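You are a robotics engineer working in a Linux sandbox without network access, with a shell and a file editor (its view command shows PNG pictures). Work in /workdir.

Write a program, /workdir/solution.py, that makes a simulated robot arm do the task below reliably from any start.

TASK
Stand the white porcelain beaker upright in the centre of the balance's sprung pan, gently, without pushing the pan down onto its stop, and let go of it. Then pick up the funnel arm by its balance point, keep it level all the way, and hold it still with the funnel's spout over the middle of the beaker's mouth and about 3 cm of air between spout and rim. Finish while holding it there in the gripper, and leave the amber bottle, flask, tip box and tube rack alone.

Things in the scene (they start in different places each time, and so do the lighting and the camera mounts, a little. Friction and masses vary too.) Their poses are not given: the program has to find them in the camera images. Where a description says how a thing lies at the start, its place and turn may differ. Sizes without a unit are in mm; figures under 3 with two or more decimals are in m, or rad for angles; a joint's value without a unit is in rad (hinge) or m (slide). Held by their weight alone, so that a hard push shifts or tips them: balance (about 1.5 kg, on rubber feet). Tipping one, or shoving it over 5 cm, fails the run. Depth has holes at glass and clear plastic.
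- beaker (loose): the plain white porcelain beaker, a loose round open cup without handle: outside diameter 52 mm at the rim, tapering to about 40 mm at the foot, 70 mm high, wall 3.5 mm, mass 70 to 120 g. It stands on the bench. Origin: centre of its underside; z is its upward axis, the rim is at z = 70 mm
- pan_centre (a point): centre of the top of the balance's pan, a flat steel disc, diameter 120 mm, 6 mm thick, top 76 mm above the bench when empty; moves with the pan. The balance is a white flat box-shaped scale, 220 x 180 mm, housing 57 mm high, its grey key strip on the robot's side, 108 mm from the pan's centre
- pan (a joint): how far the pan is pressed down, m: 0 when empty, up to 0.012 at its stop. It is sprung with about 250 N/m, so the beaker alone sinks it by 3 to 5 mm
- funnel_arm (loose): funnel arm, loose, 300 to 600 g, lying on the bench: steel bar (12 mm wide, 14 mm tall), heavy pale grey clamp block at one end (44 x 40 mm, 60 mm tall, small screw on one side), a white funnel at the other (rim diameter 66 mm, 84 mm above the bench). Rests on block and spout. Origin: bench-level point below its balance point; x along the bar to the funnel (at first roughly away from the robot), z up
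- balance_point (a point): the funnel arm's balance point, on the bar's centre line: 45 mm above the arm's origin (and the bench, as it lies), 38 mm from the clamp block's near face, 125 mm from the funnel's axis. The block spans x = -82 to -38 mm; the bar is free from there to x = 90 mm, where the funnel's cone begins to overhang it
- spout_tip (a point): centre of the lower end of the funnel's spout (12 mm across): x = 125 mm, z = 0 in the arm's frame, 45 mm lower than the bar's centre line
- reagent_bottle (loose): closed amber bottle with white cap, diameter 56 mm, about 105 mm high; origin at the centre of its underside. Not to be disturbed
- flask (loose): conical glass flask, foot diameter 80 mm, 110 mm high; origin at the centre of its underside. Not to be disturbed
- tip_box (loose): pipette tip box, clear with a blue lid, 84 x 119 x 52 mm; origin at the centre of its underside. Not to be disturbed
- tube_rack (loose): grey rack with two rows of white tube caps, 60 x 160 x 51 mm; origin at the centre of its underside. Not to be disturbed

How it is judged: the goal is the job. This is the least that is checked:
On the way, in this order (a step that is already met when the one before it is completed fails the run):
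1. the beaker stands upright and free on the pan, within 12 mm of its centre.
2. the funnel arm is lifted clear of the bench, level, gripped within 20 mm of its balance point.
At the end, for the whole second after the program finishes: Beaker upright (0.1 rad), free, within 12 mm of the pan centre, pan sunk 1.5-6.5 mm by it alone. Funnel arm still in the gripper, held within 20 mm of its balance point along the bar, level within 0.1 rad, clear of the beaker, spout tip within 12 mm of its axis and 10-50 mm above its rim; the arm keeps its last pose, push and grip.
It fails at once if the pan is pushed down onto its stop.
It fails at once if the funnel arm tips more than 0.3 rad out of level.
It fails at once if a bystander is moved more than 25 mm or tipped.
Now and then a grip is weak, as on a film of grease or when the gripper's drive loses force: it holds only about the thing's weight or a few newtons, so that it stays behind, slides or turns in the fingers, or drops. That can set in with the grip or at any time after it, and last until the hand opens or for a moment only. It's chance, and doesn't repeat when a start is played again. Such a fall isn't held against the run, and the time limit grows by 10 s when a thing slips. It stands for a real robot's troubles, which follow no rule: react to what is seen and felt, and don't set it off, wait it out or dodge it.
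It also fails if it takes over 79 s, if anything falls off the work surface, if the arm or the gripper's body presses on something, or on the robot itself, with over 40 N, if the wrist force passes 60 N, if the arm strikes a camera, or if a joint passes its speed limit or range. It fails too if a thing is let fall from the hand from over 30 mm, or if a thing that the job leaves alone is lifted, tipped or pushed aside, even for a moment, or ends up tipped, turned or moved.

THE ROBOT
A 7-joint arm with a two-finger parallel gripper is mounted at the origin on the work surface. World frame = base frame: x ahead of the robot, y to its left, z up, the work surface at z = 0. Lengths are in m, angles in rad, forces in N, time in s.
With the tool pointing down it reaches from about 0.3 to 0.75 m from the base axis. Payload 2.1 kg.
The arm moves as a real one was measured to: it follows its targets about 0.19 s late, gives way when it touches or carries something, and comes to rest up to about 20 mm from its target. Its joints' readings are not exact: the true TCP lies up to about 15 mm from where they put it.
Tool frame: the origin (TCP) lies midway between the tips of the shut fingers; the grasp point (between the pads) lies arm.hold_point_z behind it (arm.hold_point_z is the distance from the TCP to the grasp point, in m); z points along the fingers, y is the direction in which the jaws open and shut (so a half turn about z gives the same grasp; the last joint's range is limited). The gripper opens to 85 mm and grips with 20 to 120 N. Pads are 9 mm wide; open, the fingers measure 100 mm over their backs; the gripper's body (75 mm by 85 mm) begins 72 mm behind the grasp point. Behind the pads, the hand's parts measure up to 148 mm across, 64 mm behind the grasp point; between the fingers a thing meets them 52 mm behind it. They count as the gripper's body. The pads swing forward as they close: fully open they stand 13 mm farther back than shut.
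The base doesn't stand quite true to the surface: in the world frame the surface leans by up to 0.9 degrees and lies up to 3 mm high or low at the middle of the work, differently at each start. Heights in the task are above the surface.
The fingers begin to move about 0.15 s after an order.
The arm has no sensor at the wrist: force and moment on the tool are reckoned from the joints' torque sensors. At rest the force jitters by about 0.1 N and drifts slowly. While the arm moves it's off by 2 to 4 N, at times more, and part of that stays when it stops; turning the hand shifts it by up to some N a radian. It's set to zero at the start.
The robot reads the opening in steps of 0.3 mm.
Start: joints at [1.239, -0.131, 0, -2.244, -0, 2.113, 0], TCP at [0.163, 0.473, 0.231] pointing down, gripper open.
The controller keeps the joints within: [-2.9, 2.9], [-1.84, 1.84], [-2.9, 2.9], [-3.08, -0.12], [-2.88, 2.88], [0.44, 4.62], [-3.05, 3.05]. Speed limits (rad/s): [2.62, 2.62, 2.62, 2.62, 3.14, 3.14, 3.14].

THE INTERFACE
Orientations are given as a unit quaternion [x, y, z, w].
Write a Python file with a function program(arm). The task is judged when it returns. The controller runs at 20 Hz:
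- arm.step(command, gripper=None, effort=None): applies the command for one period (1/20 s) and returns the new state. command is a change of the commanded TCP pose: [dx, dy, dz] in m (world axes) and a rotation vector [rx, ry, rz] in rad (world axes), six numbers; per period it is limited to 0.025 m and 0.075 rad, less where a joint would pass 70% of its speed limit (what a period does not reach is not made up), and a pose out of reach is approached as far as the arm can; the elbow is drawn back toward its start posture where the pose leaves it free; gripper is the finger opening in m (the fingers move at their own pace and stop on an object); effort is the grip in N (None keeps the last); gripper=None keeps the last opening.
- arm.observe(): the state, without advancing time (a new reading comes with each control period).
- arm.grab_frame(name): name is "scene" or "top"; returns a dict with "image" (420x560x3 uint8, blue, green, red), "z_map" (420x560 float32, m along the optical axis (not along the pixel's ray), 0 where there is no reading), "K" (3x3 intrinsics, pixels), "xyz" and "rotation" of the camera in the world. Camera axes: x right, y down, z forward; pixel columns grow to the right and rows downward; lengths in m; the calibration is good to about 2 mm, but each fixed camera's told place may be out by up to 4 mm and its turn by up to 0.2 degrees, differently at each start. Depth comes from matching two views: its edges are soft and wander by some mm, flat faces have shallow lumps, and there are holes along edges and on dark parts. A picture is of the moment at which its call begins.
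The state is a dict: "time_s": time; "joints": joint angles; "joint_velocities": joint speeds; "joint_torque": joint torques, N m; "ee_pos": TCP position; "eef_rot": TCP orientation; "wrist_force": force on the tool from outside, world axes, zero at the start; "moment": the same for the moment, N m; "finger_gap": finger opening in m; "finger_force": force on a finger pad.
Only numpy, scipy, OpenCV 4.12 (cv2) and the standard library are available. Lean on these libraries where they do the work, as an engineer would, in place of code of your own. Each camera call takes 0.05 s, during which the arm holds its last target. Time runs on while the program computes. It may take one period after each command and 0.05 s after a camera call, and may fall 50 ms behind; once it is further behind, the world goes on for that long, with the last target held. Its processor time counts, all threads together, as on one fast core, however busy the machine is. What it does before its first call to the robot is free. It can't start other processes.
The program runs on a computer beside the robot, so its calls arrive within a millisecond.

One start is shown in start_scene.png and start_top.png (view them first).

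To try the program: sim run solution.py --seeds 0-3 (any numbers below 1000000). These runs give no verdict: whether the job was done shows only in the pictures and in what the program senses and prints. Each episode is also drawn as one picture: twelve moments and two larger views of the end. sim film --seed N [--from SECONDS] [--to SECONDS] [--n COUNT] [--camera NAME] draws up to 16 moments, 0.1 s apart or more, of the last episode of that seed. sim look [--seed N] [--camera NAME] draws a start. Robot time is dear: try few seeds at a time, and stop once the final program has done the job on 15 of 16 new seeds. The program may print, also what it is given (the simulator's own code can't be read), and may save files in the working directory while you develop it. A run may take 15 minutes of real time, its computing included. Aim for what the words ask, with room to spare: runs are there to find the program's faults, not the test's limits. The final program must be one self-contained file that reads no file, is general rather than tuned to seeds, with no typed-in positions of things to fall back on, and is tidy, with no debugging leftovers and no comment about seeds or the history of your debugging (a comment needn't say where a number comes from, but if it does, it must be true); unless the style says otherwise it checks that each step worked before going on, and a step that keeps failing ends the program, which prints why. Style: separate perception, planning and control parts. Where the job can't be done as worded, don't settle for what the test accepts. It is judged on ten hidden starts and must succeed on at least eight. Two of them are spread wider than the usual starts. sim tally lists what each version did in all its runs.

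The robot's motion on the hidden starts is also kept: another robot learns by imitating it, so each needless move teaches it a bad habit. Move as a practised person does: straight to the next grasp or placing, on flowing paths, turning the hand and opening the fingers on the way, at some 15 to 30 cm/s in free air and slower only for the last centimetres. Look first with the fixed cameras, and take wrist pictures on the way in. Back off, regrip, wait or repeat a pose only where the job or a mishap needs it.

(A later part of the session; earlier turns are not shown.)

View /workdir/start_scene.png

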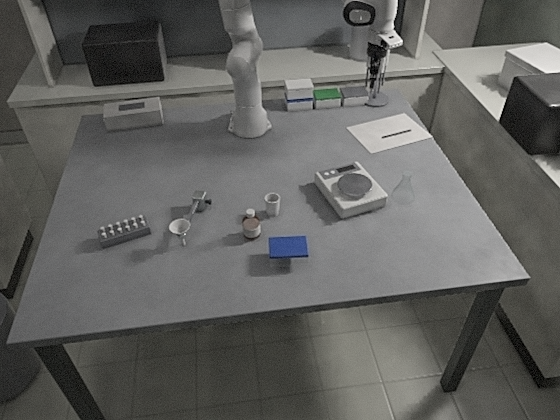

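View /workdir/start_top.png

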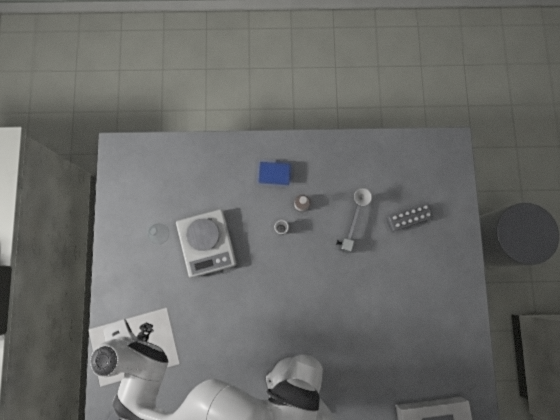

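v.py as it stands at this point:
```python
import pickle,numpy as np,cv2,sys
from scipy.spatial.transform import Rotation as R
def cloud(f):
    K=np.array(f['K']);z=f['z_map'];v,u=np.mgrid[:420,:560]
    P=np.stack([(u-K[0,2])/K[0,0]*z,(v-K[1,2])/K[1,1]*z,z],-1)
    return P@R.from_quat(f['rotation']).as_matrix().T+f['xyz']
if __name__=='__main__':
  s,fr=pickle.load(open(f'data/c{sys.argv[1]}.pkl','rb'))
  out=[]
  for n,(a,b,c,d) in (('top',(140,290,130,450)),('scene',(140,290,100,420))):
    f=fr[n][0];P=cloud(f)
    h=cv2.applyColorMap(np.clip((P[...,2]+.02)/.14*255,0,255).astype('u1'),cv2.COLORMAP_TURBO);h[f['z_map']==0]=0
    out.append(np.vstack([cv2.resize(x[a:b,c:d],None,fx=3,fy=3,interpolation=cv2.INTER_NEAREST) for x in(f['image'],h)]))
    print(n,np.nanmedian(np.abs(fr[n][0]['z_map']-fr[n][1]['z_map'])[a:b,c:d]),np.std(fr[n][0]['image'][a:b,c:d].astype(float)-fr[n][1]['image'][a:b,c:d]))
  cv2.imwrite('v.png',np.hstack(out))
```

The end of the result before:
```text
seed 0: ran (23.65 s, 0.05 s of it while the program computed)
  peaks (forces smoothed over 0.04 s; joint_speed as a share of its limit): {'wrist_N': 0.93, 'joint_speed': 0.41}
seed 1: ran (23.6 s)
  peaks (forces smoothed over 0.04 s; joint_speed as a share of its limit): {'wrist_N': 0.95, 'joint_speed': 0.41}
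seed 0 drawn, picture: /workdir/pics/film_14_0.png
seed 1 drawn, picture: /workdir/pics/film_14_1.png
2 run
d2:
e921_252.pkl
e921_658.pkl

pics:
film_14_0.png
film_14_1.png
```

```bash
cd /workdir; python3 -c "import matplotlib" ; cat > a1.py <<'E'
import pickle,glob,numpy as np,cv2
from scipy.spatial.transform import Rotation as R
from v import cloud
np.set_printoptions(precision=1,suppress=True,linewidth=170)
def proj(f,p):
    c=R.from_quat(f['rotation']).inv().apply(np.array(p)-f['xyz']);K=np.array(f['K']);return (c@K.T)[...,:2]/c[...,2:]
if __name__=='__main__':
  for fi,fn in enumerate(sorted(glob.glob('d2/e*'))):
    log,shots=pickle.load(open(fn,'rb'))
    if fi==0:
      for p,q,s in log[::3]:
        print('%.2f'%s['time_s'],p*1e3,(s['ee_pos']-p)*1e3,(R.from_quat(s['eef_rot'])*R.from_quat(q).inv()).as_rotvec()*1e3,s['wrist_force'],s['moment'].round(2).tolist(),'%.1f'%(s['finger_gap']*1e3))
    rows=[[],[],[]]
    for s,fr in shots:
        for k,n in ((0,'scene'),(2,'top')):
            f=fr[n][0];u,v=proj(f,s['ee_pos']);u0,v0=int(u)-40,int(v)-(70 if k==0 else 45)
            im=cv2.resize(f['image'][v0:v0+90,u0:u0+80],None,fx=4,fy=4,interpolation=cv2.INTER_CUBIC)
            cv2.circle(im,(int((u-u0+.5)*4),int((v-v0+.5)*4)),2,(0,0,255),-1);rows[k].append(im)
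            if k==0:
                d=f['z_map']-R.from_quat(f['rotation']).inv().apply(s['ee_pos']-f['xyz'])[2]
                h=cv2.applyColorMap(np.clip((d+.2)/.3*255,0,255).astype('u1'),cv2.COLORMAP_TURBO);h[f['z_map']==0]=0
                rows[1].append(cv2.resize(h[v0:v0+90,u0:u0+80],None,fx=4,fy=4,interpolation=0))
    cv2.imwrite(f'g{fi}.png',np.vstack([np.hstack(r) for r in rows]))
E
python3 a1.py
```

View /workdir/g0.png

View /workdir/pics/film_14_0.png

```text
0.25 [161.9 469.8 227.9] [-0.  0. -0.] [0.  0.  0.1] [-0.  -0.1 -0. ] [-0.01, 0.0, 0.01] 85.3
0.40 [163.6 467.7 227.8] [-1.7  2.1  0.1] [-0.   0.   5.6] [ 0.  -0.2  0.1] [-0.03, 0.01, 0.01] 85.3
0.55 [170.4 459.5 227.3] [-8.1  9.8  0.2] [-0.8  0.6 26.1] [-0.6 -0.1 -0. ] [-0.04, 0.08, 0.02] 85.3
0.70 [184.4 442.7 226.3] [-17.   22.4  -1.1] [-5.5  3.6 57.9] [-1.7  1.1 -1. ] [0.13, 0.18, 0.0] 85.3
0.85 [206.3 416.1 224.7] [-25.6  36.4  -2.9] [-12.2   9.9  91.7] [ 0.2  0.8 -0.2] [0.12, -0.1, -0.01] 85.3
1.00 [235.8 380.3 222.6] [-33.4  49.3  -2.8] [-15.9  17.6 121.7] [-0.9  1.4 -1.2] [0.17, 0.07, -0.01] 85.3
1.15 [271.9 336.7 220. ] [-39.   58.7  -1.2] [-18.8  20.9 147.9] [ 0.6  0.2 -0.9] [-0.01, -0.19, -0.01] 85.3
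1.30 [312.7 287.3 217.1] [-43.3  63.9   0.6] [-20.2  23.7 167.6] [ 0.4  0.8 -0.4] [0.11, -0.14, -0.02] 85.3
1.45 [355.9 234.9 213.9] [-46.7  65.    2.2] [-17.7  26.1 179. ] [ 2.  -0.9 -1.5] [-0.17, -0.43, -0.06] 85.3
1.60 [399.2 182.6 210.8] [-49.1  63.3   3.1] [-10.4  25.3 178.5] [ 3.5 -0.2 -1.9] [-0.1, -0.67, -0.14] 85.3
1.75 [440.  133.2 207.9] [-52.5  58.9   3.9] [  2.6  20.1 165.9] [ 3.2 -1.4 -2.2] [-0.31, -0.57, -0.12] 85.3
1.90 [476.1  89.5 205.3] [-55.4  52.1   4.5] [ 13.6  12.8 143.8] [ 4.4 -4.7 -0.6] [-0.76, -0.76, -0.19] 85.3
2.05 [505.6  53.7 203.2] [-51.9  41.6   5.6] [  6.9   3.7 120.2] [ 5.6 -4.8 -0.4] [-0.79, -0.93, -0.26] 85.3
2.20 [527.5  27.2 201.6] [-44.8  31.5   5.4] [ 2.2  2.1 89.1] [ 3.7 -3.4 -0.7] [-0.53, -0.64, -0.19] 85.3
2.35 [541.5  10.3 200.6] [-34.8  21.4   3.8] [-1.2  2.3 57.5] [ 5.7 -6.6 -2.2] [-1.15, -0.94, -0.3] 85.3
2.50 [548.2   2.1 200.1] [-23.5  11.3   1.1] [-5.8  2.1 28. ] [ 5.7 -5.9 -2.2] [-1.05, -0.95, -0.31] 85.3
2.65 [550.   0. 200.] [-14.1   2.5  -1.3] [-10.6   1.8   5. ] [ 5.9 -6.1 -1.1] [-1.01, -0.98, -0.32] 85.3
2.80 [550.   0. 200.] [-9.  -0.7 -2.4] [-13.6   1.4  -3.6] [ 4.8 -5.9 -1. ] [-1.0, -0.82, -0.28] 85.3
2.95 [550.   0. 200.] [-7.4  0.1 -2.5] [-14.3   0.7  -2.4] [ 5.5 -5.6 -0.2] [-0.91, -0.96, -0.33] 85.3
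3.10 [550.   0. 200.] [-7.   0.8 -2.3] [-13.6   0.1  -1.2] [ 6.3 -5.2 -1.1] [-0.9, -1.09, -0.36] 85.3
3.25 [550.   0. 200.] [-7.   0.9 -2.3] [-13.    0.2  -1.3] [ 6.3 -5.8 -1. ] [-0.98, -1.1, -0.36] 85.3
3.40 [550.   0. 200.] [-6.9  0.8 -2.4] [-12.4   0.1  -1.5] [ 5.9 -5.7 -0.8] [-0.96, -1.03, -0.35] 85.3
3.55 [550.   0. 200.] [-6.9  0.9 -2.5] [-11.9   0.3  -1.5] [ 5.4 -5.3 -0.8] [-0.9, -0.95, -0.32] 85.3
3.70 [550.   0. 200.] [-6.9  1.  -2.5] [-11.3   0.3  -1.4] [ 5.4 -5.4 -1.1] [-0.95, -0.95, -0.32] 85.3
4.05 [550.    0.  198.4] [-6.8  1.  -0.9] [-10.7   0.4  -1.6] [ 5.1 -5.3 -1.1] [-0.92, -0.88, -0.31] 85.3
4.20 [550.    0.  190.2] [-6.9  1.2  6.8] [-10.6   1.2  -1.3] [ 5.2 -4.9 -0.8] [-0.85, -0.9, -0.31] 64.4
4.35 [550.    0.  175.6] [-7.8  0.9 17.7] [-12.    7.7  -1.5] [ 4.2 -6.3 -2.4] [-1.15, -0.73, -0.27] 41.9
4.50 [550.   0. 159.] [-6.7  0.5 24.1] [-14.8  11.3  -2.5] [ 5.3 -6.4  0.8] [-1.05, -0.94, -0.3] 40.0
4.65 [550.    0.  146.2] [-6.1  0.5 20.2] [-16.6  14.   -4.8] [ 4.5 -6.2 -1. ] [-1.07, -0.8, -0.27] 40.0
4.80 [550.    0.  140.5] [-6.3  0.4  9.7] [-18.4  17.5  -6.6] [ 4.2 -5.3 -1.3] [-0.88, -0.77, -0.24] 40.0
4.95 [550.   0. 140.] [-6.2  0.3  1. ] [-19.6  19.9  -6.9] [ 4.8 -5.1 -2.1] [-0.89, -0.86, -0.27] 40.0
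5.10 [550.   0. 140.] [-5.8  0.3 -0.7] [-19.   19.7  -7.1] [ 4.4 -5.7 -0.5] [-0.97, -0.8, -0.25] 40.0
5.25 [550.   0. 140.] [-5.5  0.3 -0.7] [-17.7  18.8  -7.4] [ 4.  -6.4 -0.3] [-1.06, -0.75, -0.24] 40.0
5.40 [550.   0. 140.] [-5.5  0.5 -0.9] [-16.4  18.7  -7.5] [ 4.3 -6.  -0.6] [-1.0, -0.78, -0.25] 40.0
5.55 [550.   0. 140.] [-5.5  0.7 -1. ] [-15.2  18.8  -7.6] [ 4.5 -6.2 -0.5] [-1.05, -0.81, -0.27] 40.0
5.70 [550.   0. 140.] [-5.4  1.  -1. ] [-14.2  18.8  -7.5] [ 4.4 -6.6 -0.9] [-1.13, -0.8, -0.27] 40.0
5.85 [550.   0. 140.] [-5.5  1.2 -1.2] [-13.1  18.9  -7.5] [ 4.6 -6.  -0.8] [-1.02, -0.83, -0.27] 40.0
6.20 [550.    0.6 140.1] [-5.4  0.7 -1.3] [-11.6  18.8  -7.7] [ 5. -6. -1.] [-1.02, -0.88, -0.29] 40.0
6.35 [550.    7.8 140.7] [-5.4 -5.8 -2. ] [-11.   18.9  -6.7] [ 5.3 -5.7 -0.8] [-0.96, -0.95, -0.29] 53.3
6.50 [550.   26.8 142.4] [ -5.5 -20.1  -3.8] [-9.8 19.1  1.5] [ 4.3 -7.   0. ] [-1.12, -0.79, -0.27] 76.1
6.65 [550.   57.6 145.2] [ -5.9 -36.4  -6.8] [-6.9 19.3 10.2] [ 5.6 -6.5 -0.9] [-1.04, -0.99, -0.31] 85.0
6.80 [550.   96.3 148.8] [ -6.1 -47.8  -9.2] [-3.2 16.5 11.9] [ 3.8 -6.  -1.8] [-0.99, -0.67, -0.23] 85.0
6.95 [550.  137.2 152.5] [ -5.7 -49.4  -8.4] [ 1.7  6.4 13.4] [ 4.1 -7.  -0.4] [-1.18, -0.71, -0.26] 85.0
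7.10 [550.  173.8 155.8] [ -6.5 -42.3  -5.6] [ 8.3 -4.6 14.5] [ 4.4 -4.7 -0. ] [-0.83, -0.76, -0.27] 85.0
7.25 [550.  200.9 158.3] [ -8.5 -30.2  -3.2] [13.3 -6.8 14.5] [ 5.2 -6.5 -2.2] [-1.27, -0.9, -0.36] 85.0
7.40 [550.  215.8 159.6] [ -9.2 -16.1  -1.9] [14.4 -6.3 13.9] [ 5.3 -5.7 -0.4] [-1.05, -0.93, -0.35] 85.0
7.55 [550.  219.9 160. ] [-8.5 -3.7 -1.6] [14.  -4.9 12.6] [ 5.5 -3.7 -0.5] [-0.71, -0.94, -0.32] 85.0
7.70 [550. 220. 160.] [-6.9  1.5 -2. ] [13.5 -3.6 10.7] [ 5.9 -4.4 -1.2] [-0.82, -1.02, -0.34] 85.0
7.85 [550. 220. 160.] [-5.9  2.  -2.4] [13.3 -2.5  9.8] [ 6.3 -5.  -1. ] [-0.86, -1.08, -0.36] 85.0
8.00 [550. 220. 160.] [-5.7  2.  -2.3] [13.2 -2.2  9.7] [ 6.  -5.  -0.8] [-0.87, -1.04, -0.35] 85.0
8.15 [550. 220. 160.] [-5.7  2.  -2.3] [13.2 -2.1  9.7] [ 6.2 -4.5 -0.7] [-0.8, -1.09, -0.36] 85.0
8.30 [550. 220. 160.] [-5.7  2.  -2.2] [13.2 -2.2  9.7] [ 6.1 -4.7 -0.6] [-0.81, -1.05, -0.35] 85.0
8.45 [550. 220. 160.] [-5.7  2.  -2.2] [13.2 -2.1  9.7] [ 6.  -4.7 -0.5] [-0.82, -1.04, -0.35] 85.0
8.60 [550. 220. 160.] [-5.6  1.8 -2.2] [13.1 -2.2  9.4] [ 6.1 -4.9 -0.7] [-0.86, -1.06, -0.36] 85.0
8.95 [550.  220.  158.5] [-5.4  1.4 -0.7] [12.9 -2.2  8.7] [ 5.6 -4.9 -0.5] [-0.84, -0.98, -0.34] 85.0
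9.10 [550. 220. 157.] [-5.6  1.3  0.2] [12.4 -1.4  8.7] [ 5.  -5.5 -0.8] [-0.97, -0.87, -0.32] 85.0
9.25 [550.  220.  155.5] [-5.9  1.2  0.4] [11.3  0.6  8.7] [ 4.9 -5.6  0.4] [-0.92, -0.87, -0.31] 85.0
9.40 [550. 220. 154.] [-6.3  0.9  0.4] [10.2  2.8  8.6] [ 5.4 -5.3 -0.4] [-0.9, -0.96, -0.32] 85.0
9.55 [550.  220.  152.5] [-6.7  0.7  0.5] [9.1 4.9 8.6] [ 5.3 -5.9 -0.8] [-1.02, -0.95, -0.33] 85.0
9.70 [550. 220. 151.] [-7.   0.5  0.7] [8.  6.9 8.5] [ 5.  -7.  -0.5] [-1.21, -0.89, -0.32] 85.0
9.85 [550.  220.  149.5] [-7.4  0.3  0.9] [7.  8.9 8.5] [ 5.7 -6.6  0.4] [-1.09, -1.01, -0.34] 85.0
10.00 [550. 220. 148.] [-7.7  0.1  1.2] [ 6.  10.8  8.6] [ 4.6 -7.6  0.6] [-1.24, -0.82, -0.3] 85.0
10.15 [550.  220.  146.5] [-8.1 -0.1  1.3] [ 5.  12.8  8.5] [ 5.7 -5.4  1. ] [-0.85, -1.05, -0.33] 85.0
10.30 [550. 220. 145.] [-8.5 -0.3  1.5] [ 4.  14.8  8.4] [ 5.9 -6.4  0.2] [-1.05, -1.05, -0.33] 85.0
10.45 [550.  220.  143.5] [-8.9 -0.5  1.7] [ 3.  16.9  8.3] [ 5.4 -5.2 -0.2] [-0.86, -0.97, -0.3] 85.0
10.60 [550. 220. 142.] [-9.2 -0.7  1.9] [ 2.1 18.7  8.3] [ 5.2 -5.3  0.1] [-0.86, -0.94, -0.29] 85.0
10.75 [550.  220.  140.5] [-9.1 -0.7  2.1] [ 1.7 19.3  8.3] [ 5.  -5.4  0.5] [-0.86, -0.94, -0.29] 85.0
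10.90 [550. 220. 139.] [-8.8 -0.6  2.2] [ 1.5 19.4  8.2] [ 5.  -5.   0.6] [-0.8, -0.91, -0.28] 85.0
11.05 [550.  220.  137.5] [-8.6 -0.5  2.3] [ 1.4 19.4  8.2] [ 5.3 -5.3 -0.6] [-0.91, -0.94, -0.3] 85.0
11.20 [550. 220. 136.] [-8.3 -0.4  2.4] [ 1.2 19.4  8.3] [ 4.2 -5.6 -1.5] [-1.0, -0.77, -0.24] 85.0
11.35 [550.  220.  134.5] [-8.1 -0.4  2.5] [ 1.1 19.4  8.2] [ 3.2 -5.4 -1.6] [-0.98, -0.59, -0.19] 85.0
11.50 [550. 220. 133.] [-7.8 -0.3  2.6] [ 1.  19.4  8.1] [ 4.  -5.5 -1.6] [-0.99, -0.72, -0.24] 85.0
11.65 [550.  220.  131.5] [-7.5 -0.2  2.7] [ 0.9 19.4  8.2] [ 4.4 -5.2 -0.5] [-0.89, -0.81, -0.25] 85.0
11.80 [550. 220. 130.] [-7.3 -0.1  2.8] [ 0.8 19.4  8.2] [ 5.7 -5.3 -0.8] [-0.92, -1.02, -0.31] 85.0
11.95 [550. 220. 130.] [-7.  -0.   1.4] [ 0.7 19.4  8.1] [ 6.7 -5.3 -1.1] [-0.93, -1.19, -0.37] 85.0
12.10 [550. 220. 130.] [-7.  -0.   0.7] [ 0.5 19.7  8.2] [ 6.  -5.8 -1.3] [-1.01, -1.08, -0.33] 85.0
12.25 [550. 220. 130.] [-7.  -0.1  0.6] [ 0.3 19.6  8.2] [ 6.  -5.6 -1.2] [-0.99, -1.08, -0.33] 85.0
12.40 [550. 220. 130.] [-6.9 -0.1  0.6] [ 0.3 19.5  8.1] [ 5.8 -5.5 -1.1] [-0.96, -1.03, -0.31] 85.0
12.55 [550. 220. 130.] [-6.9 -0.1  0.6] [ 0.2 19.4  8.1] [ 6.  -5.5 -1.1] [-0.95, -1.07, -0.32] 85.0
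12.70 [550. 220. 130.] [-6.9 -0.1  0.7] [ 0.  19.4  8.2] [ 6.  -5.4 -1.2] [-0.95, -1.07, -0.33] 85.0
12.85 [550. 220. 132.] [-6.9 -0.1 -1.3] [-0.  19.3  8.1] [ 6.1 -5.3 -1.1] [-0.93, -1.09, -0.32] 85.0
13.00 [550. 220. 132.] [-6.9 -0.1 -1.3] [-0.1 19.3  8.2] [ 6.2 -5.4 -1.1] [-0.95, -1.11, -0.33] 85.0
13.15 [550. 220. 132.] [-6.9 -0.1 -1.3] [-0.2 19.2  8.2] [ 6.3 -5.4 -1.1] [-0.95, -1.11, -0.34] 85.0
13.30 [550. 220. 132.] [-6.9 -0.1 -1.4] [-0.3 19.3  8.2] [ 6.1 -5.6 -1.1] [-0.99, -1.09, -0.34] 85.0
13.45 [550. 220. 132.] [-6.9 -0.2 -1.4] [-0.3 19.2  8.2] [ 5.8 -5.5 -1. ] [-0.95, -1.04, -0.33] 85.0
13.60 [550. 220. 134.] [-6.9 -0.2 -3.3] [-0.4 19.1  8.2] [ 5.8 -5.5 -1. ] [-0.95, -1.05, -0.31] 85.0
13.75 [550. 220. 134.] [-6.9 -0.2 -3.4] [-0.5 19.2  8.2] [ 5.9 -5.5 -1. ] [-0.97, -1.06, -0.32] 85.0
13.90 [550. 220. 134.] [-6.9 -0.2 -3.4] [-0.6 19.2  8.2] [ 5.8 -5.4 -0.9] [-0.93, -1.05, -0.32] 85.0
14.05 [550. 220. 134.] [-6.9 -0.2 -3.4] [-0.6 19.1  8.2] [ 5.7 -5.3 -1. ] [-0.94, -1.04, -0.32] 85.0
14.20 [550. 220. 136.] [-6.9 -0.2 -5.4] [-0.7 19.1  8.3] [ 5.7 -5.3 -1. ] [-0.92, -1.03, -0.32] 85.0
14.35 [550. 220. 136.] [-6.7 -0.1 -5.2] [-0.6 18.7  8.3] [ 5.6 -5.4 -1. ] [-0.95, -1.01, -0.31] 85.0
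14.50 [550. 220. 136.] [-6.5 -0.1 -5. ] [-0.5 18.4  8.2] [ 5.6 -5.8 -0.8] [-1.0, -0.99, -0.32] 85.0
14.65 [550. 220. 136.] [-6.5 -0.1 -5. ] [-0.5 18.3  8.2] [ 5.5 -6.  -1. ] [-1.03, -0.99, -0.31] 85.0
14.80 [550. 220. 138.] [-6.5 -0.  -7. ] [-0.5 18.3  8.3] [ 5.5 -6.  -1. ] [-1.02, -0.99, -0.31] 85.0
14.95 [550. 220. 138.] [-6.   0.1 -6.6] [-0.2 17.3  8.3] [ 5.5 -5.7 -1.2] [-1.0, -0.99, -0.31] 85.0
15.10 [550. 220. 138.] [-5.4  0.4 -6. ] [ 0.3 16.   8.3] [ 4.8 -5.8 -0.5] [-0.99, -0.84, -0.28] 85.0
15.25 [550. 220. 138.] [-5.3  0.4 -5.9] [ 0.3 15.8  8.3] [ 4.4 -6.1 -0.4] [-1.03, -0.8, -0.27] 85.0
15.40 [550. 220. 138.] [-5.3  0.4 -5.9] [ 0.3 15.7  8.4] [ 4.4 -6.2 -0.5] [-1.05, -0.8, -0.26] 85.0
15.55 [549.8 219.1 138. ] [-5.1  1.3 -5.9] [ 0.2 15.7  6.7] [ 4.3 -6.3 -0.5] [-1.06, -0.78, -0.26] 85.0
15.70 [548.6 213.3 138.3] [-3.7  6.7 -6.2] [-0.  15.7 -3.8] [ 5.4 -5.3 -0.4] [-0.9, -0.98, -0.3] 64.1
15.85 [545.6 199.5 139. ] [ 0.3 18.1 -6.7] [ -1.1  15.1 -30.3] [ 3.4 -5.2 -0.8] [-0.92, -0.63, -0.21] 41.6
16.00 [540.7 176.2 140.1] [ 6.1 32.8 -7.4] [ -4.3  15.1 -55.4] [ 4.7 -4.1 -0.2] [-0.74, -0.85, -0.26] 19.1
16.15 [533.7 143.4 141.6] [10.5 45.4 -8.4] [ -8.9  20.  -77.4] [ 5.3 -4.3 -2.1] [-0.86, -0.93, -0.27] 0.0
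16.30 [524.9 102.1 143.5] [15.2 54.2 -8.8] [-11.8  22.9 -98.1] [ 5.  -4.8 -1.3] [-0.87, -0.87, -0.25] 0.0
16.45 [514.7  54.3 145.8] [18.8 59.8 -8.8] [ -12.9   24.6 -115.6] [ 6.5 -4.1 -1. ] [-0.72, -1.18, -0.31] 0.0
16.60 [503.7   2.6 148.2] [20.3 62.8 -8.4] [ -11.4   26.5 -128.4] [ 4.9 -2.1 -0.7] [-0.38, -0.88, -0.22] 0.0
16.75 [492.5 -50.1 150.6] [19.6 63.2 -7.7] [  -6.4   27.9 -135.6] [ 4.2 -3.1 -1.3] [-0.57, -0.76, -0.17] 0.0
16.90 [ 481.7 -100.8  153. ] [17.2 61.1 -6.7] [   1.4   27.7 -136.4] [ 5.1 -3.3 -1.3] [-0.6, -0.88, -0.22] 0.0
17.05 [ 472.  -146.7  155.2] [14.2 56.1 -5.8] [   8.4   24.  -129.8] [ 4.2 -1.6 -0. ] [-0.23, -0.75, -0.21] 0.0
17.20 [ 463.8 -185.3  157. ] [11.  48.7 -5.1] [  12.5   18.1 -116. ] [ 3.  -2.6 -0.8] [-0.44, -0.53, -0.11] 0.0
17.35 [ 457.4 -215.   158.4] [ 4.9 40.3 -6. ] [ 14.9  15.5 -96.4] [ 3.4 -2.1  0.5] [-0.3, -0.6, -0.16] 0.0
17.50 [ 453.2 -235.1  159.3] [-0.5 31.1 -5.1] [ 14.8  10.1 -73.2] [ 2.5 -2.7 -1.7] [-0.52, -0.48, -0.1] 0.0
17.65 [ 450.9 -246.   159.8] [-3.4 21.4 -2.2] [ 11.8   1.9 -49.8] [ 1.9 -2.4 -1.5] [-0.48, -0.37, -0.07] 0.0
17.80 [ 450.1 -249.7  160. ] [-5.1 12.7 -0.5] [  8.7  -2.3 -30.4] [ 1.8 -0.1  0.2] [-0.02, -0.3, -0.1] 0.0
17.95 [ 450. -250.  160.] [-6.1  7.2 -0.6] [  6.9  -2.2 -18.8] [ 3.2 -0.9  0.2] [-0.17, -0.52, -0.14] 0.0
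18.10 [ 450. -250.  160.] [-5.8  6.6 -1.2] [  6.2  -0.9 -13.8] [ 3.3 -0.7  0.8] [-0.09, -0.53, -0.15] 0.0
18.25 [ 450. -250.  160.] [-5.1  7.5 -1.5] [  5.8  -0.1 -11.4] [ 2.3 -1.1 -0.5] [-0.23, -0.39, -0.09] 0.0
18.40 [ 450. -250.  160.] [-4.9  7.7 -1.5] [  5.5  -0.  -10.7] [ 2.8 -1.8 -0.5] [-0.36, -0.46, -0.09] 0.0
18.55 [ 450. -250.  160.] [-5.   7.5 -1.5] [  5.3   0.  -11. ] [ 2.9 -1.7  0.1] [-0.31, -0.47, -0.1] 0.0
18.70 [ 450. -250.  160.] [-5.1  7.3 -1.4] [  5.1   0.1 -11. ] [ 2.7 -1.6 -0.2] [-0.32, -0.43, -0.09] 0.0
18.85 [ 450. -250.  160.] [-5.1  7.3 -1.4] [  4.9   0.1 -11. ] [ 2.7 -1.6 -0.3] [-0.3, -0.44, -0.08] 0.0
19.20 [ 450.2 -249.7  160. ] [-5.4  6.9 -1.4] [  4.6   0.3 -11.9] [ 2.9 -1.5 -0.4] [-0.3, -0.47, -0.11] 0.0
19.35 [ 453.2 -246.   160. ] [-8.2  3.4 -1.4] [  4.5   0.2 -22.2] [ 2.  -2.  -1.1] [-0.4, -0.35, -0.05] 13.6
19.50 [ 461.6 -235.5  160. ] [-14.6  -4.5  -1.2] [  3.9   0.  -44.6] [ 2.4 -1.1 -0.6] [-0.21, -0.44, -0.13] 36.0
19.65 [ 476.3 -217.1  160. ] [-22.8 -14.7  -0.9] [  2.4  -0.7 -73.9] [ 1.  -0.6  1.5] [-0.01, -0.15, -0.07] 58.5
19.80 [ 497.  -191.2  160. ] [-31.1 -25.5  -0.5] [  -0.4   -2.6 -103.6] [ 1.8 -1.3 -0.1] [-0.22, -0.32, -0.07] 81.0
19.95 [ 522.3 -159.6  160. ] [-37.7 -34.3  -0. ] [  -3.1   -5.4 -127.9] [-0.2 -1.5 -0.5] [-0.25, 0.01, 0.02] 85.0
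20.10 [ 550. -125.  160.] [-41.8 -38.1   0.5] [  -4.    -7.  -142.4] [-0.  -1.8 -0.1] [-0.29, 0.03, 0.05] 85.0
20.25 [577.7 -90.4 160. ] [-43.  -37.3   1. ] [  -2.3   -8.4 -146.2] [ 0.1  0.4 -0.9] [-0.0, -0.03, -0.02] 85.0
20.40 [603.  -58.8 160. ] [-41.4 -32.6   1.3] [   2.8   -9.1 -139.3] [-0.6  0.3  0.6] [0.02, 0.15, 0.02] 85.0
20.55 [623.7 -32.9 160. ] [-37.  -24.8   1.2] [  10.4   -8.3 -122.7] [-0.2 -0.  -0.8] [-0.12, 0.03, 0.04] 85.0
20.70 [638.4 -14.5 160. ] [-30.2 -15.6   0.6] [ 16.1  -6.3 -97.7] [-1.5  1.4  0. ] [0.13, 0.32, 0.01] 85.0
20.85 [646.8  -4.  160. ] [-21.9  -6.7  -0.5] [ 17.5  -4.  -68.2] [-2.1  0.5  0.1] [-0.03, 0.4, 0.06] 85.0
21.00 [649.8  -0.3 160. ] [-13.7   0.7  -1.7] [ 17.9  -1.9 -41.4] [-2.5  1.3  0.6] [0.11, 0.48, 0.02] 85.0
21.15 [650.   0. 160.] [-8.   4.6 -2.6] [ 18.7  -0.4 -24.8] [-2.7  0.4  0.3] [-0.04, 0.52, 0.06] 85.0
21.30 [650.   0. 160.] [-5.8  5.  -2.8] [ 19.2   0.4 -19.4] [-4.   1.4  0.4] [0.15, 0.71, 0.02] 85.0
21.45 [650.   0. 160.] [-5.3  5.  -2.5] [ 19.3   0.6 -17.4] [-3.5  1.8  0.5] [0.24, 0.63, -0.01] 85.0
21.60 [650.   0. 160.] [-5.2  5.  -2.2] [ 19.3   0.7 -16.5] [-3.2  1.6 -0.1] [0.18, 0.54, -0.0] 85.0
21.75 [650.   0. 160.] [-5.2  4.8 -2.2] [ 18.4   0.6 -16.1] [-3.   2.2 -0.4] [0.27, 0.48, -0.04] 85.0
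21.90 [650.   0. 160.] [-5.2  4.5 -2.3] [ 17.1   0.7 -15.7] [-2.9  1.8  0.1] [0.22, 0.5, -0.02] 85.0
22.05 [650.   0. 160.] [-5.2  4.3 -2.3] [ 15.8   0.7 -15.2] [-3.3  2.   0.3] [0.26, 0.58, -0.03] 85.0
Traceback (most recent call last):
  File "<string>", line 1, in <module>
    import matplotlib
ModuleNotFoundError: No module named 'matplotlib'
```

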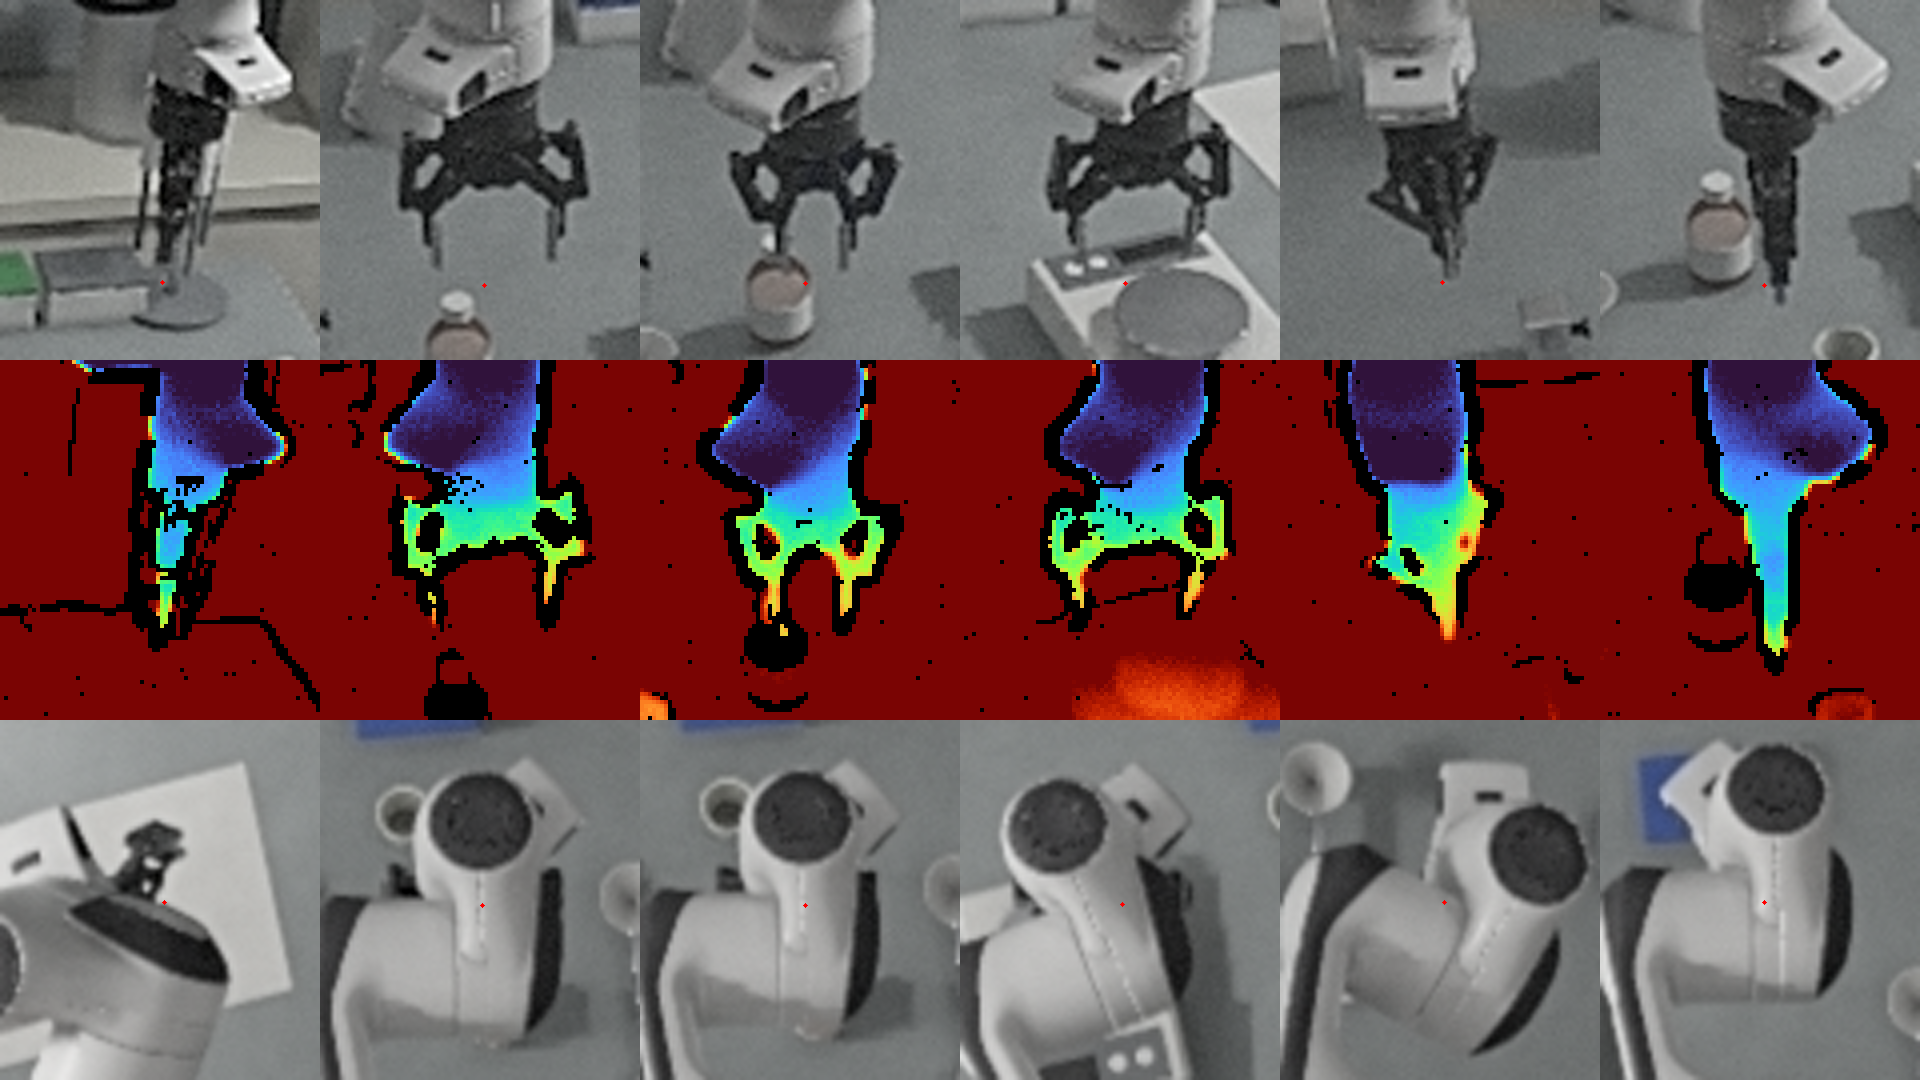

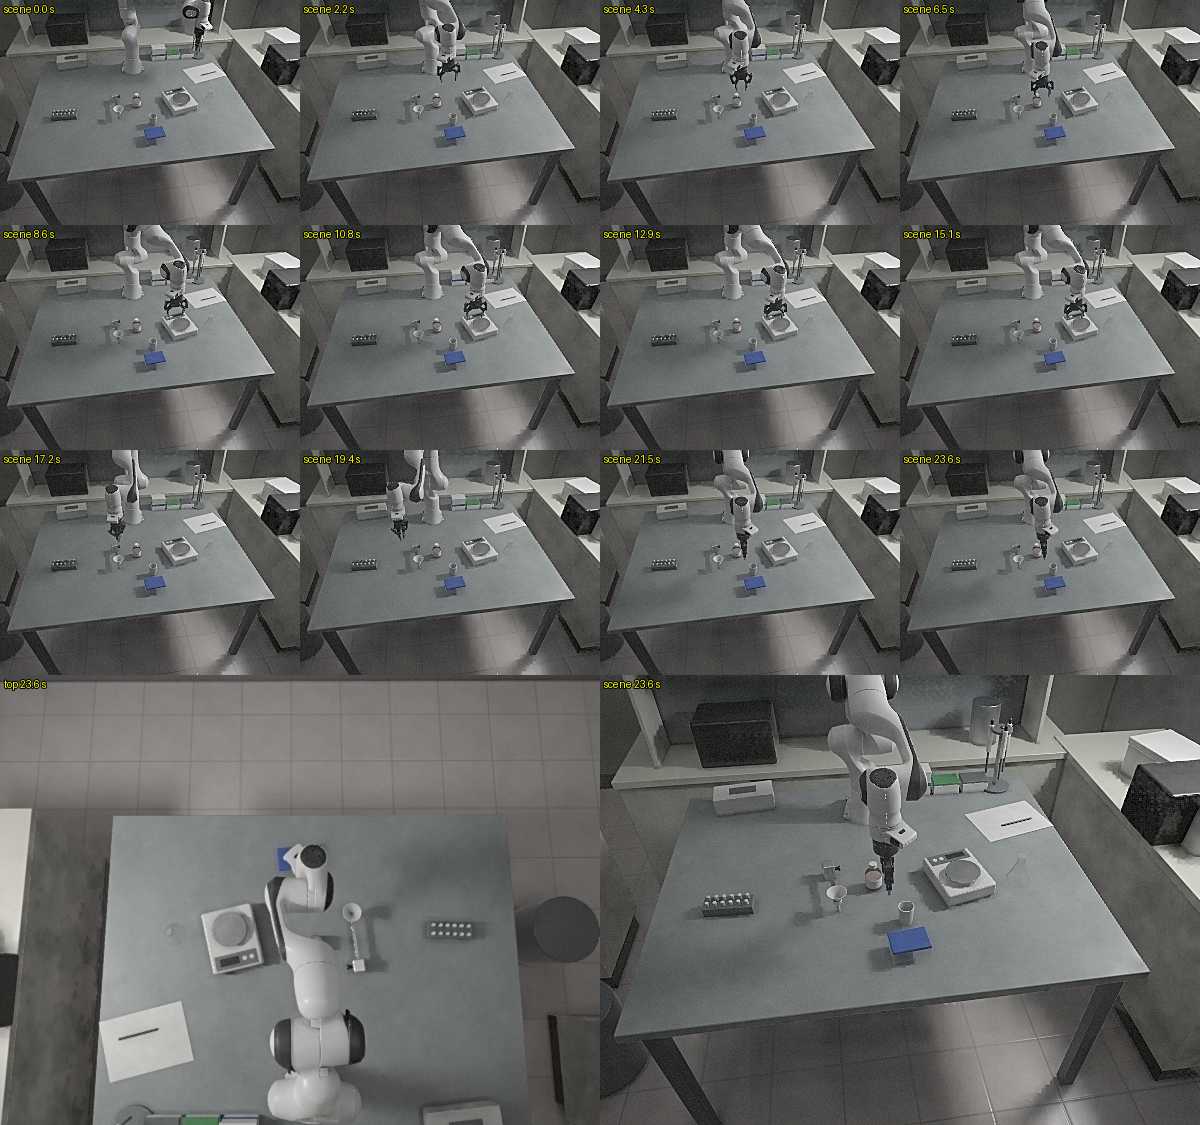

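```bash
cd /workdir; cat > kin.py <<'E'
import numpy as np
DH=[(0,.333,0),(0,0,-np.pi/2),(0,.316,np.pi/2),(.0825,0,np.pi/2),(-.0825,.384,-np.pi/2),(0,0,np.pi/2),(.088,0,np.pi/2)]
def frames(q):
    T=np.eye(4);o=[]
    for (a,d,al),t in zip(DH,q):
        c,s,ca,sa=np.cos(t),np.sin(t),np.cos(al),np.sin(al)
        T=T@np.array([[c,-s,0,a],[s*ca,c*ca,-sa,-sa*d],[s*sa,c*sa,ca,ca*d],[0,0,0,1]]);o.append(T)
    return o
def jac(q,p):
    F=frames(q);return np.array([np.r_[np.cross(T[:3,2],p-T[:3,3]),T[:3,2]] for T in F]).T
E
cat > a2.py <<'E'
import pickle,glob,numpy as np,cv2
from scipy.spatial.transform import Rotation as R
from kin import *
from v import cloud
np.set_printoptions(precision=4,suppress=True,linewidth=170)
for fn in sorted(glob.glob('d2/e*')):
    log,shots=pickle.load(open(fn,'rb'))
    for s,_ in shots[:3]:
        T=frames(s['joints'])[-1];print(T[:3,:3].T@(s['ee_pos']-T[:3,3]),R.from_matrix(T[:3,:3].T@R.from_quat(s['eef_rot']).as_matrix()).as_rotvec(),s['joints'])
    A=[];b=[]
    for i in range(2,len(log)-2):
        p,q,s=log[i];J=jac(s['joints'],s['ee_pos']);v=(log[i+1][2]['joints']-log[i-1][2]['joints'])/.1
        a=(log[i+2][2]['joints']+log[i-2][2]['joints']-2*s['joints'])/.01
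        if np.abs(v[[1,3,5]]).min()<.02 or np.abs(v[0])<.02: continue
        e=np.r_[p-s['ee_pos'],(R.from_quat(q)*R.from_quat(s['eef_rot']).inv()).as_rotvec()];W=np.array([1,1,1,.3,.3,.3])
        A.append(W[:,None]*np.hstack([J*np.tanh(v/.01),J*v,(J@a)[:,None]]));b.append(W*e)
    A=np.vstack(A);b=np.hstack(b);x=np.linalg.lstsq(A,b)[0];print(x[:7],x[7:14],x[14:],np.std(A@x-b))
for k in range(11):
    s,fr=pickle.load(open(f'data/c{k}.pkl','rb'));o=[]
    for n in fr:
        f=fr[n][0];P=cloud(f)[f['z_map']>0];P=P[(P[:,0]>.25)&(P[:,0]<.85)&(abs(P[:,1])<.55)&(abs(P[:,2])<.03)]
        A=np.c_[P[:,0]-.55,P[:,1],np.ones(len(P))];m=np.ones(len(P),bool)
        for _ in range(4):
            c=np.linalg.lstsq(A[m],P[m,2])[0];m=abs(A@c-P[:,2])<.01
        o.append(c)
    print(k,*o,o[0]-o[1])
E
python3 a2.py
cat > a3.py <<'E'
import pickle,numpy as np,cv2
from v import cloud
o=[]
for k in (0,4,7):
  s,fr=pickle.load(open(f'data/c{k}.pkl','rb'));r=[]
  for n in fr:
    f=dict(fr[n][0]);z=np.array([g['z_map'] for g in fr[n]]);f['z_map']=z.sum(0)/np.maximum((z>0).sum(0),1);P=cloud(f)
    ok=(f['z_map']>0);m=ok&(P[...,0]>.25)&(P[...,0]<.85)&(abs(P[...,1])<.55)&(abs(P[...,2])<.015)
    A=np.dstack([P[...,:2],np.ones(m.shape)]);c=np.linalg.lstsq(A[m],P[m][:,2])[0];h=P[...,2]-A@c
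    h=cv2.applyColorMap(np.clip((h+.008)/.016*255,0,255).astype('u1'),cv2.COLORMAP_TURBO);r.append(h[100:380,50:530])
  o.append(np.hstack(r))
cv2.imwrite('v.png',np.vstack(o))
E
python3 a3.py
```

View /workdir/v.png

```text
[-0.     -0.      0.2984] [ 0. -0. -0.] [ 1.239  -0.1302  0.     -2.2501 -0.      2.1118  0.    ]
[ 0.     -0.      0.2984] [ 0. -0.  0.] [ 0.3178  0.033  -0.313  -2.1436 -0.0014  2.1747  0.0072]
[-0.     -0.      0.2984] [ 0. -0.  0.] [ 0.1602  0.1303 -0.1552 -2.1787  0.01    2.2886  0.007 ]
[-0.0032 -0.0103 -0.0024 -0.0083  0.0198  0.0036  0.0182] [0.1931 0.3151 0.1739 0.2946 0.0602 0.2849 0.1847] [0.0143] 0.0027079507399486186
[-0.     -0.      0.2984] [ 0.  0. -0.] [ 1.239  -0.1302  0.     -2.2501  0.      2.1119 -0.    ]
[-0.     -0.      0.2984] [ 0. -0.  0.] [ 0.3177  0.0331 -0.313  -2.1436 -0.0015  2.1746  0.0072]
[-0.     -0.      0.2984] [ 0. -0.  0.] [ 0.1602  0.1304 -0.1552 -2.1787  0.01    2.2885  0.007 ]
[-0.0032 -0.01   -0.0025 -0.0082  0.0196  0.0031  0.0184] [0.193  0.3138 0.1744 0.2939 0.0617 0.288  0.1837] [0.0144] 0.0027074018436088394
0 [0.0007 0.0095 0.0037] [-0.0035  0.0112  0.01  ] [ 0.0042 -0.0017 -0.0063]
1 [-0.015   0.0014  0.0008] [-0.0123 -0.0043  0.0093] [-0.0027  0.0057 -0.0085]
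2 [ 0.0155  0.0018 -0.0056] [ 0.0158  0.002  -0.0059] [-0.0004 -0.0001  0.0002]
3 [0.0053 0.0101 0.0034] [-0.0003  0.0126 -0.006 ] [ 0.0056 -0.0024  0.0094]
4 [-0.0108  0.0011  0.0047] [-0.0099  0.0041  0.0036] [-0.001  -0.003   0.0011]
5 [-0.0015  0.0151  0.0038] [-0.0017  0.0104  0.0007] [0.0001 0.0047 0.0031]
6 [ 0.011   0.0111 -0.0034] [0.004  0.0123 0.0021] [ 0.007  -0.0012 -0.0055]
7 [-0.0061 -0.0027 -0.001 ] [-0.0031 -0.0036 -0.0052] [-0.0029  0.0009  0.0041]
8 [-0.0114  0.008   0.0071] [-0.0085  0.0076  0.0019] [-0.0029  0.0004  0.0052]
9 [ 0.0032 -0.0055  0.0009] [ 0.0033 -0.0046 -0.0028] [-0.0001 -0.0009  0.0037]
10 [-0.0087 -0.0051  0.0013] [-0.01   -0.0025 -0.0023] [ 0.0013 -0.0027  0.0035]
```

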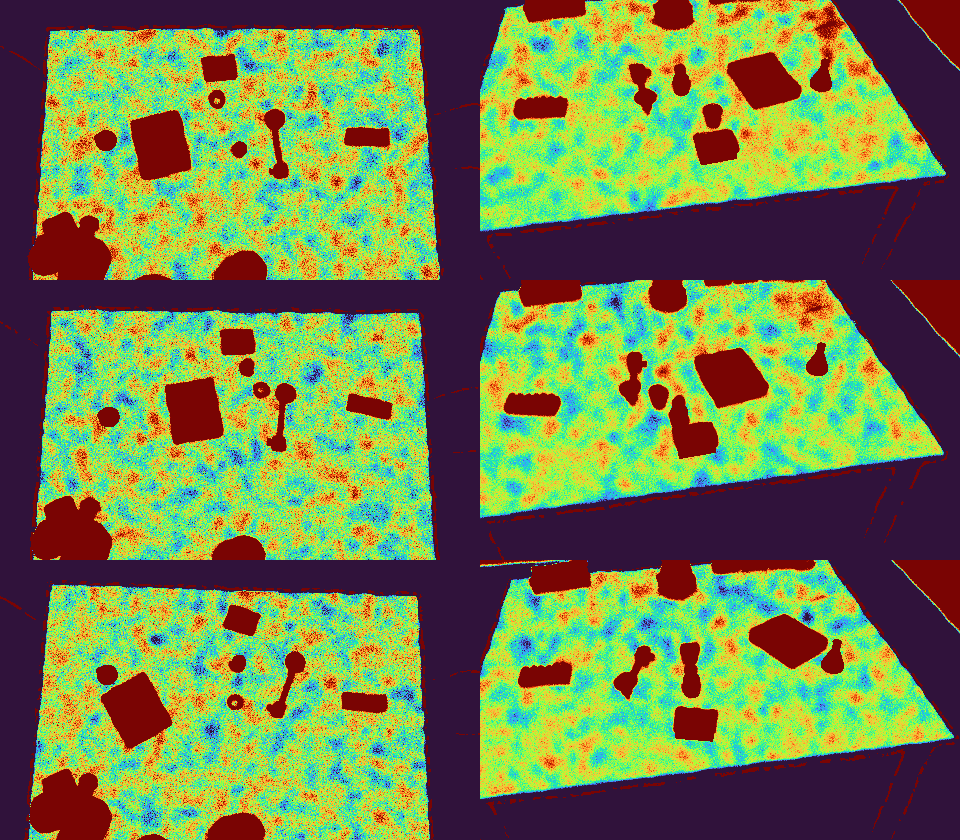

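```bash
cd /workdir; cat > a4.py <<'E'
import pickle,glob,numpy as np,cv2
from scipy.spatial.transform import Rotation as R
from scipy.optimize import least_squares
from kin import *
np.set_printoptions(precision=3,suppress=True,linewidth=170)
log,shots=pickle.load(open(sorted(glob.glob('d2/e*'))[0],'rb'))
D=[]
for i in range(2,len(log)-2):
    p,q,s=log[i];J=jac(s['joints'],s['ee_pos']);v=(log[i+1][2]['joints']-log[i-1][2]['joints'])/.1
    a=(log[i+2][2]['joints']+log[i-2][2]['joints']-2*s['joints'])/.01
    if abs(log[i+2][2]['time_s']-log[i-2][2]['time_s']-.2)>.01 or np.abs(v[[1,3]]).min()<.005 or np.abs(v[[0,2]]).max()<.005: continue
    e=np.r_[p-s['ee_pos'],(R.from_quat(q)*R.from_quat(s['eef_rot']).inv()).as_rotvec()]
    D.append((J,v,a,e))
J,v,a,e=[np.array(x) for x in zip(*D)];print(len(e))
W=np.array([1,1,1,.25,.25,.25])
def model(x):
    f=x[:7];Kq=np.array([40,30,50,25,35,25,10])*np.exp(x[7:14]);Kx=np.repeat([400*np.exp(x[14]),15*np.exp(x[15])],3)
    K=np.einsum('nia,i,nib->nab',J,Kx,J)+np.diag(Kq)
    tau=f*np.tanh(v/.01)+x[16:23]*v+np.einsum('nia,i,nib,nb->na',J,np.repeat(x[23:25],3),J,v)+x[25]*np.einsum('nia,nib,nb->na',J[:,:3],J[:,:3],a)
    return np.einsum('nia,na->ni',J,np.linalg.solve(K,tau[...,None])[...,0]+x[26]*v)
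x0=np.r_[np.ones(7)*.7,np.zeros(9),[4,6,5,5,3,2,1],37,2,3,.05]
r=least_squares(lambda x:np.r_[((model(x)-e)*W).ravel()*1e3,x[7:16]*5,(x[16:23]-x0[16:23])*.5],x0,loss='soft_l1');x=r.x
print(x[:7],np.exp(x[7:16]),x[16:],np.std((model(x)-e),0)*1e3)
def m2(x):
    Kq=np.array([40,30,50,25,35,25,10]);Kx=np.repeat([400*np.exp(x[7]),15*np.exp(x[8])],3)
    K=np.einsum('nia,i,nib->nab',J,Kx,J)+np.diag(Kq)
    return np.einsum('nia,na->ni',J,np.linalg.solve(K,(x[:7]*np.tanh(v/.01))[...,None])[...,0]+x[9]*v+x[10]*a)
r=least_squares(lambda x:((m2(x)-e)*W).ravel()*1e3,np.r_[np.ones(7)*.7,0,0,.17,0],loss='soft_l1');print(r.x,np.std(m2(r.x)-e,0)*1e3)
def m3(x): return np.einsum('nia,na->ni',J,x[:7]*np.tanh(v/.01)+x[7]*v+x[8]*a)
r=least_squares(lambda x:((m3(x)-e)*W).ravel()*1e3,np.r_[np.zeros(7),.17,0],loss='soft_l1');print(r.x*1e3,np.std(m3(r.x)-e,0)*1e3)
E
python3 a4.py
```

```text
145
[ 1.935 -0.041  0.011  0.748  2.906  0.307  0.444] [3.087 0.048 0.652 1.076 5.033 0.686 1.901 0.125 1.042] [ 5.553  0.818  5.112  4.273  1.939  3.47   1.589 -3.897  1.48   2.581  0.113] [ 2.369  1.828  1.965 10.432  7.582  7.858]
[-0.368  0.904 -0.926  1.353  0.828  0.41   0.431 -0.737  0.066  0.19   0.016] [ 3.304  3.036  2.754 11.006  5.884  5.219]
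[ -2.047  14.597  -4.049  16.555  12.66    6.018  15.583 190.569  14.835] [ 5.294  2.855  4.456 12.133 14.367  6.54 ]
```

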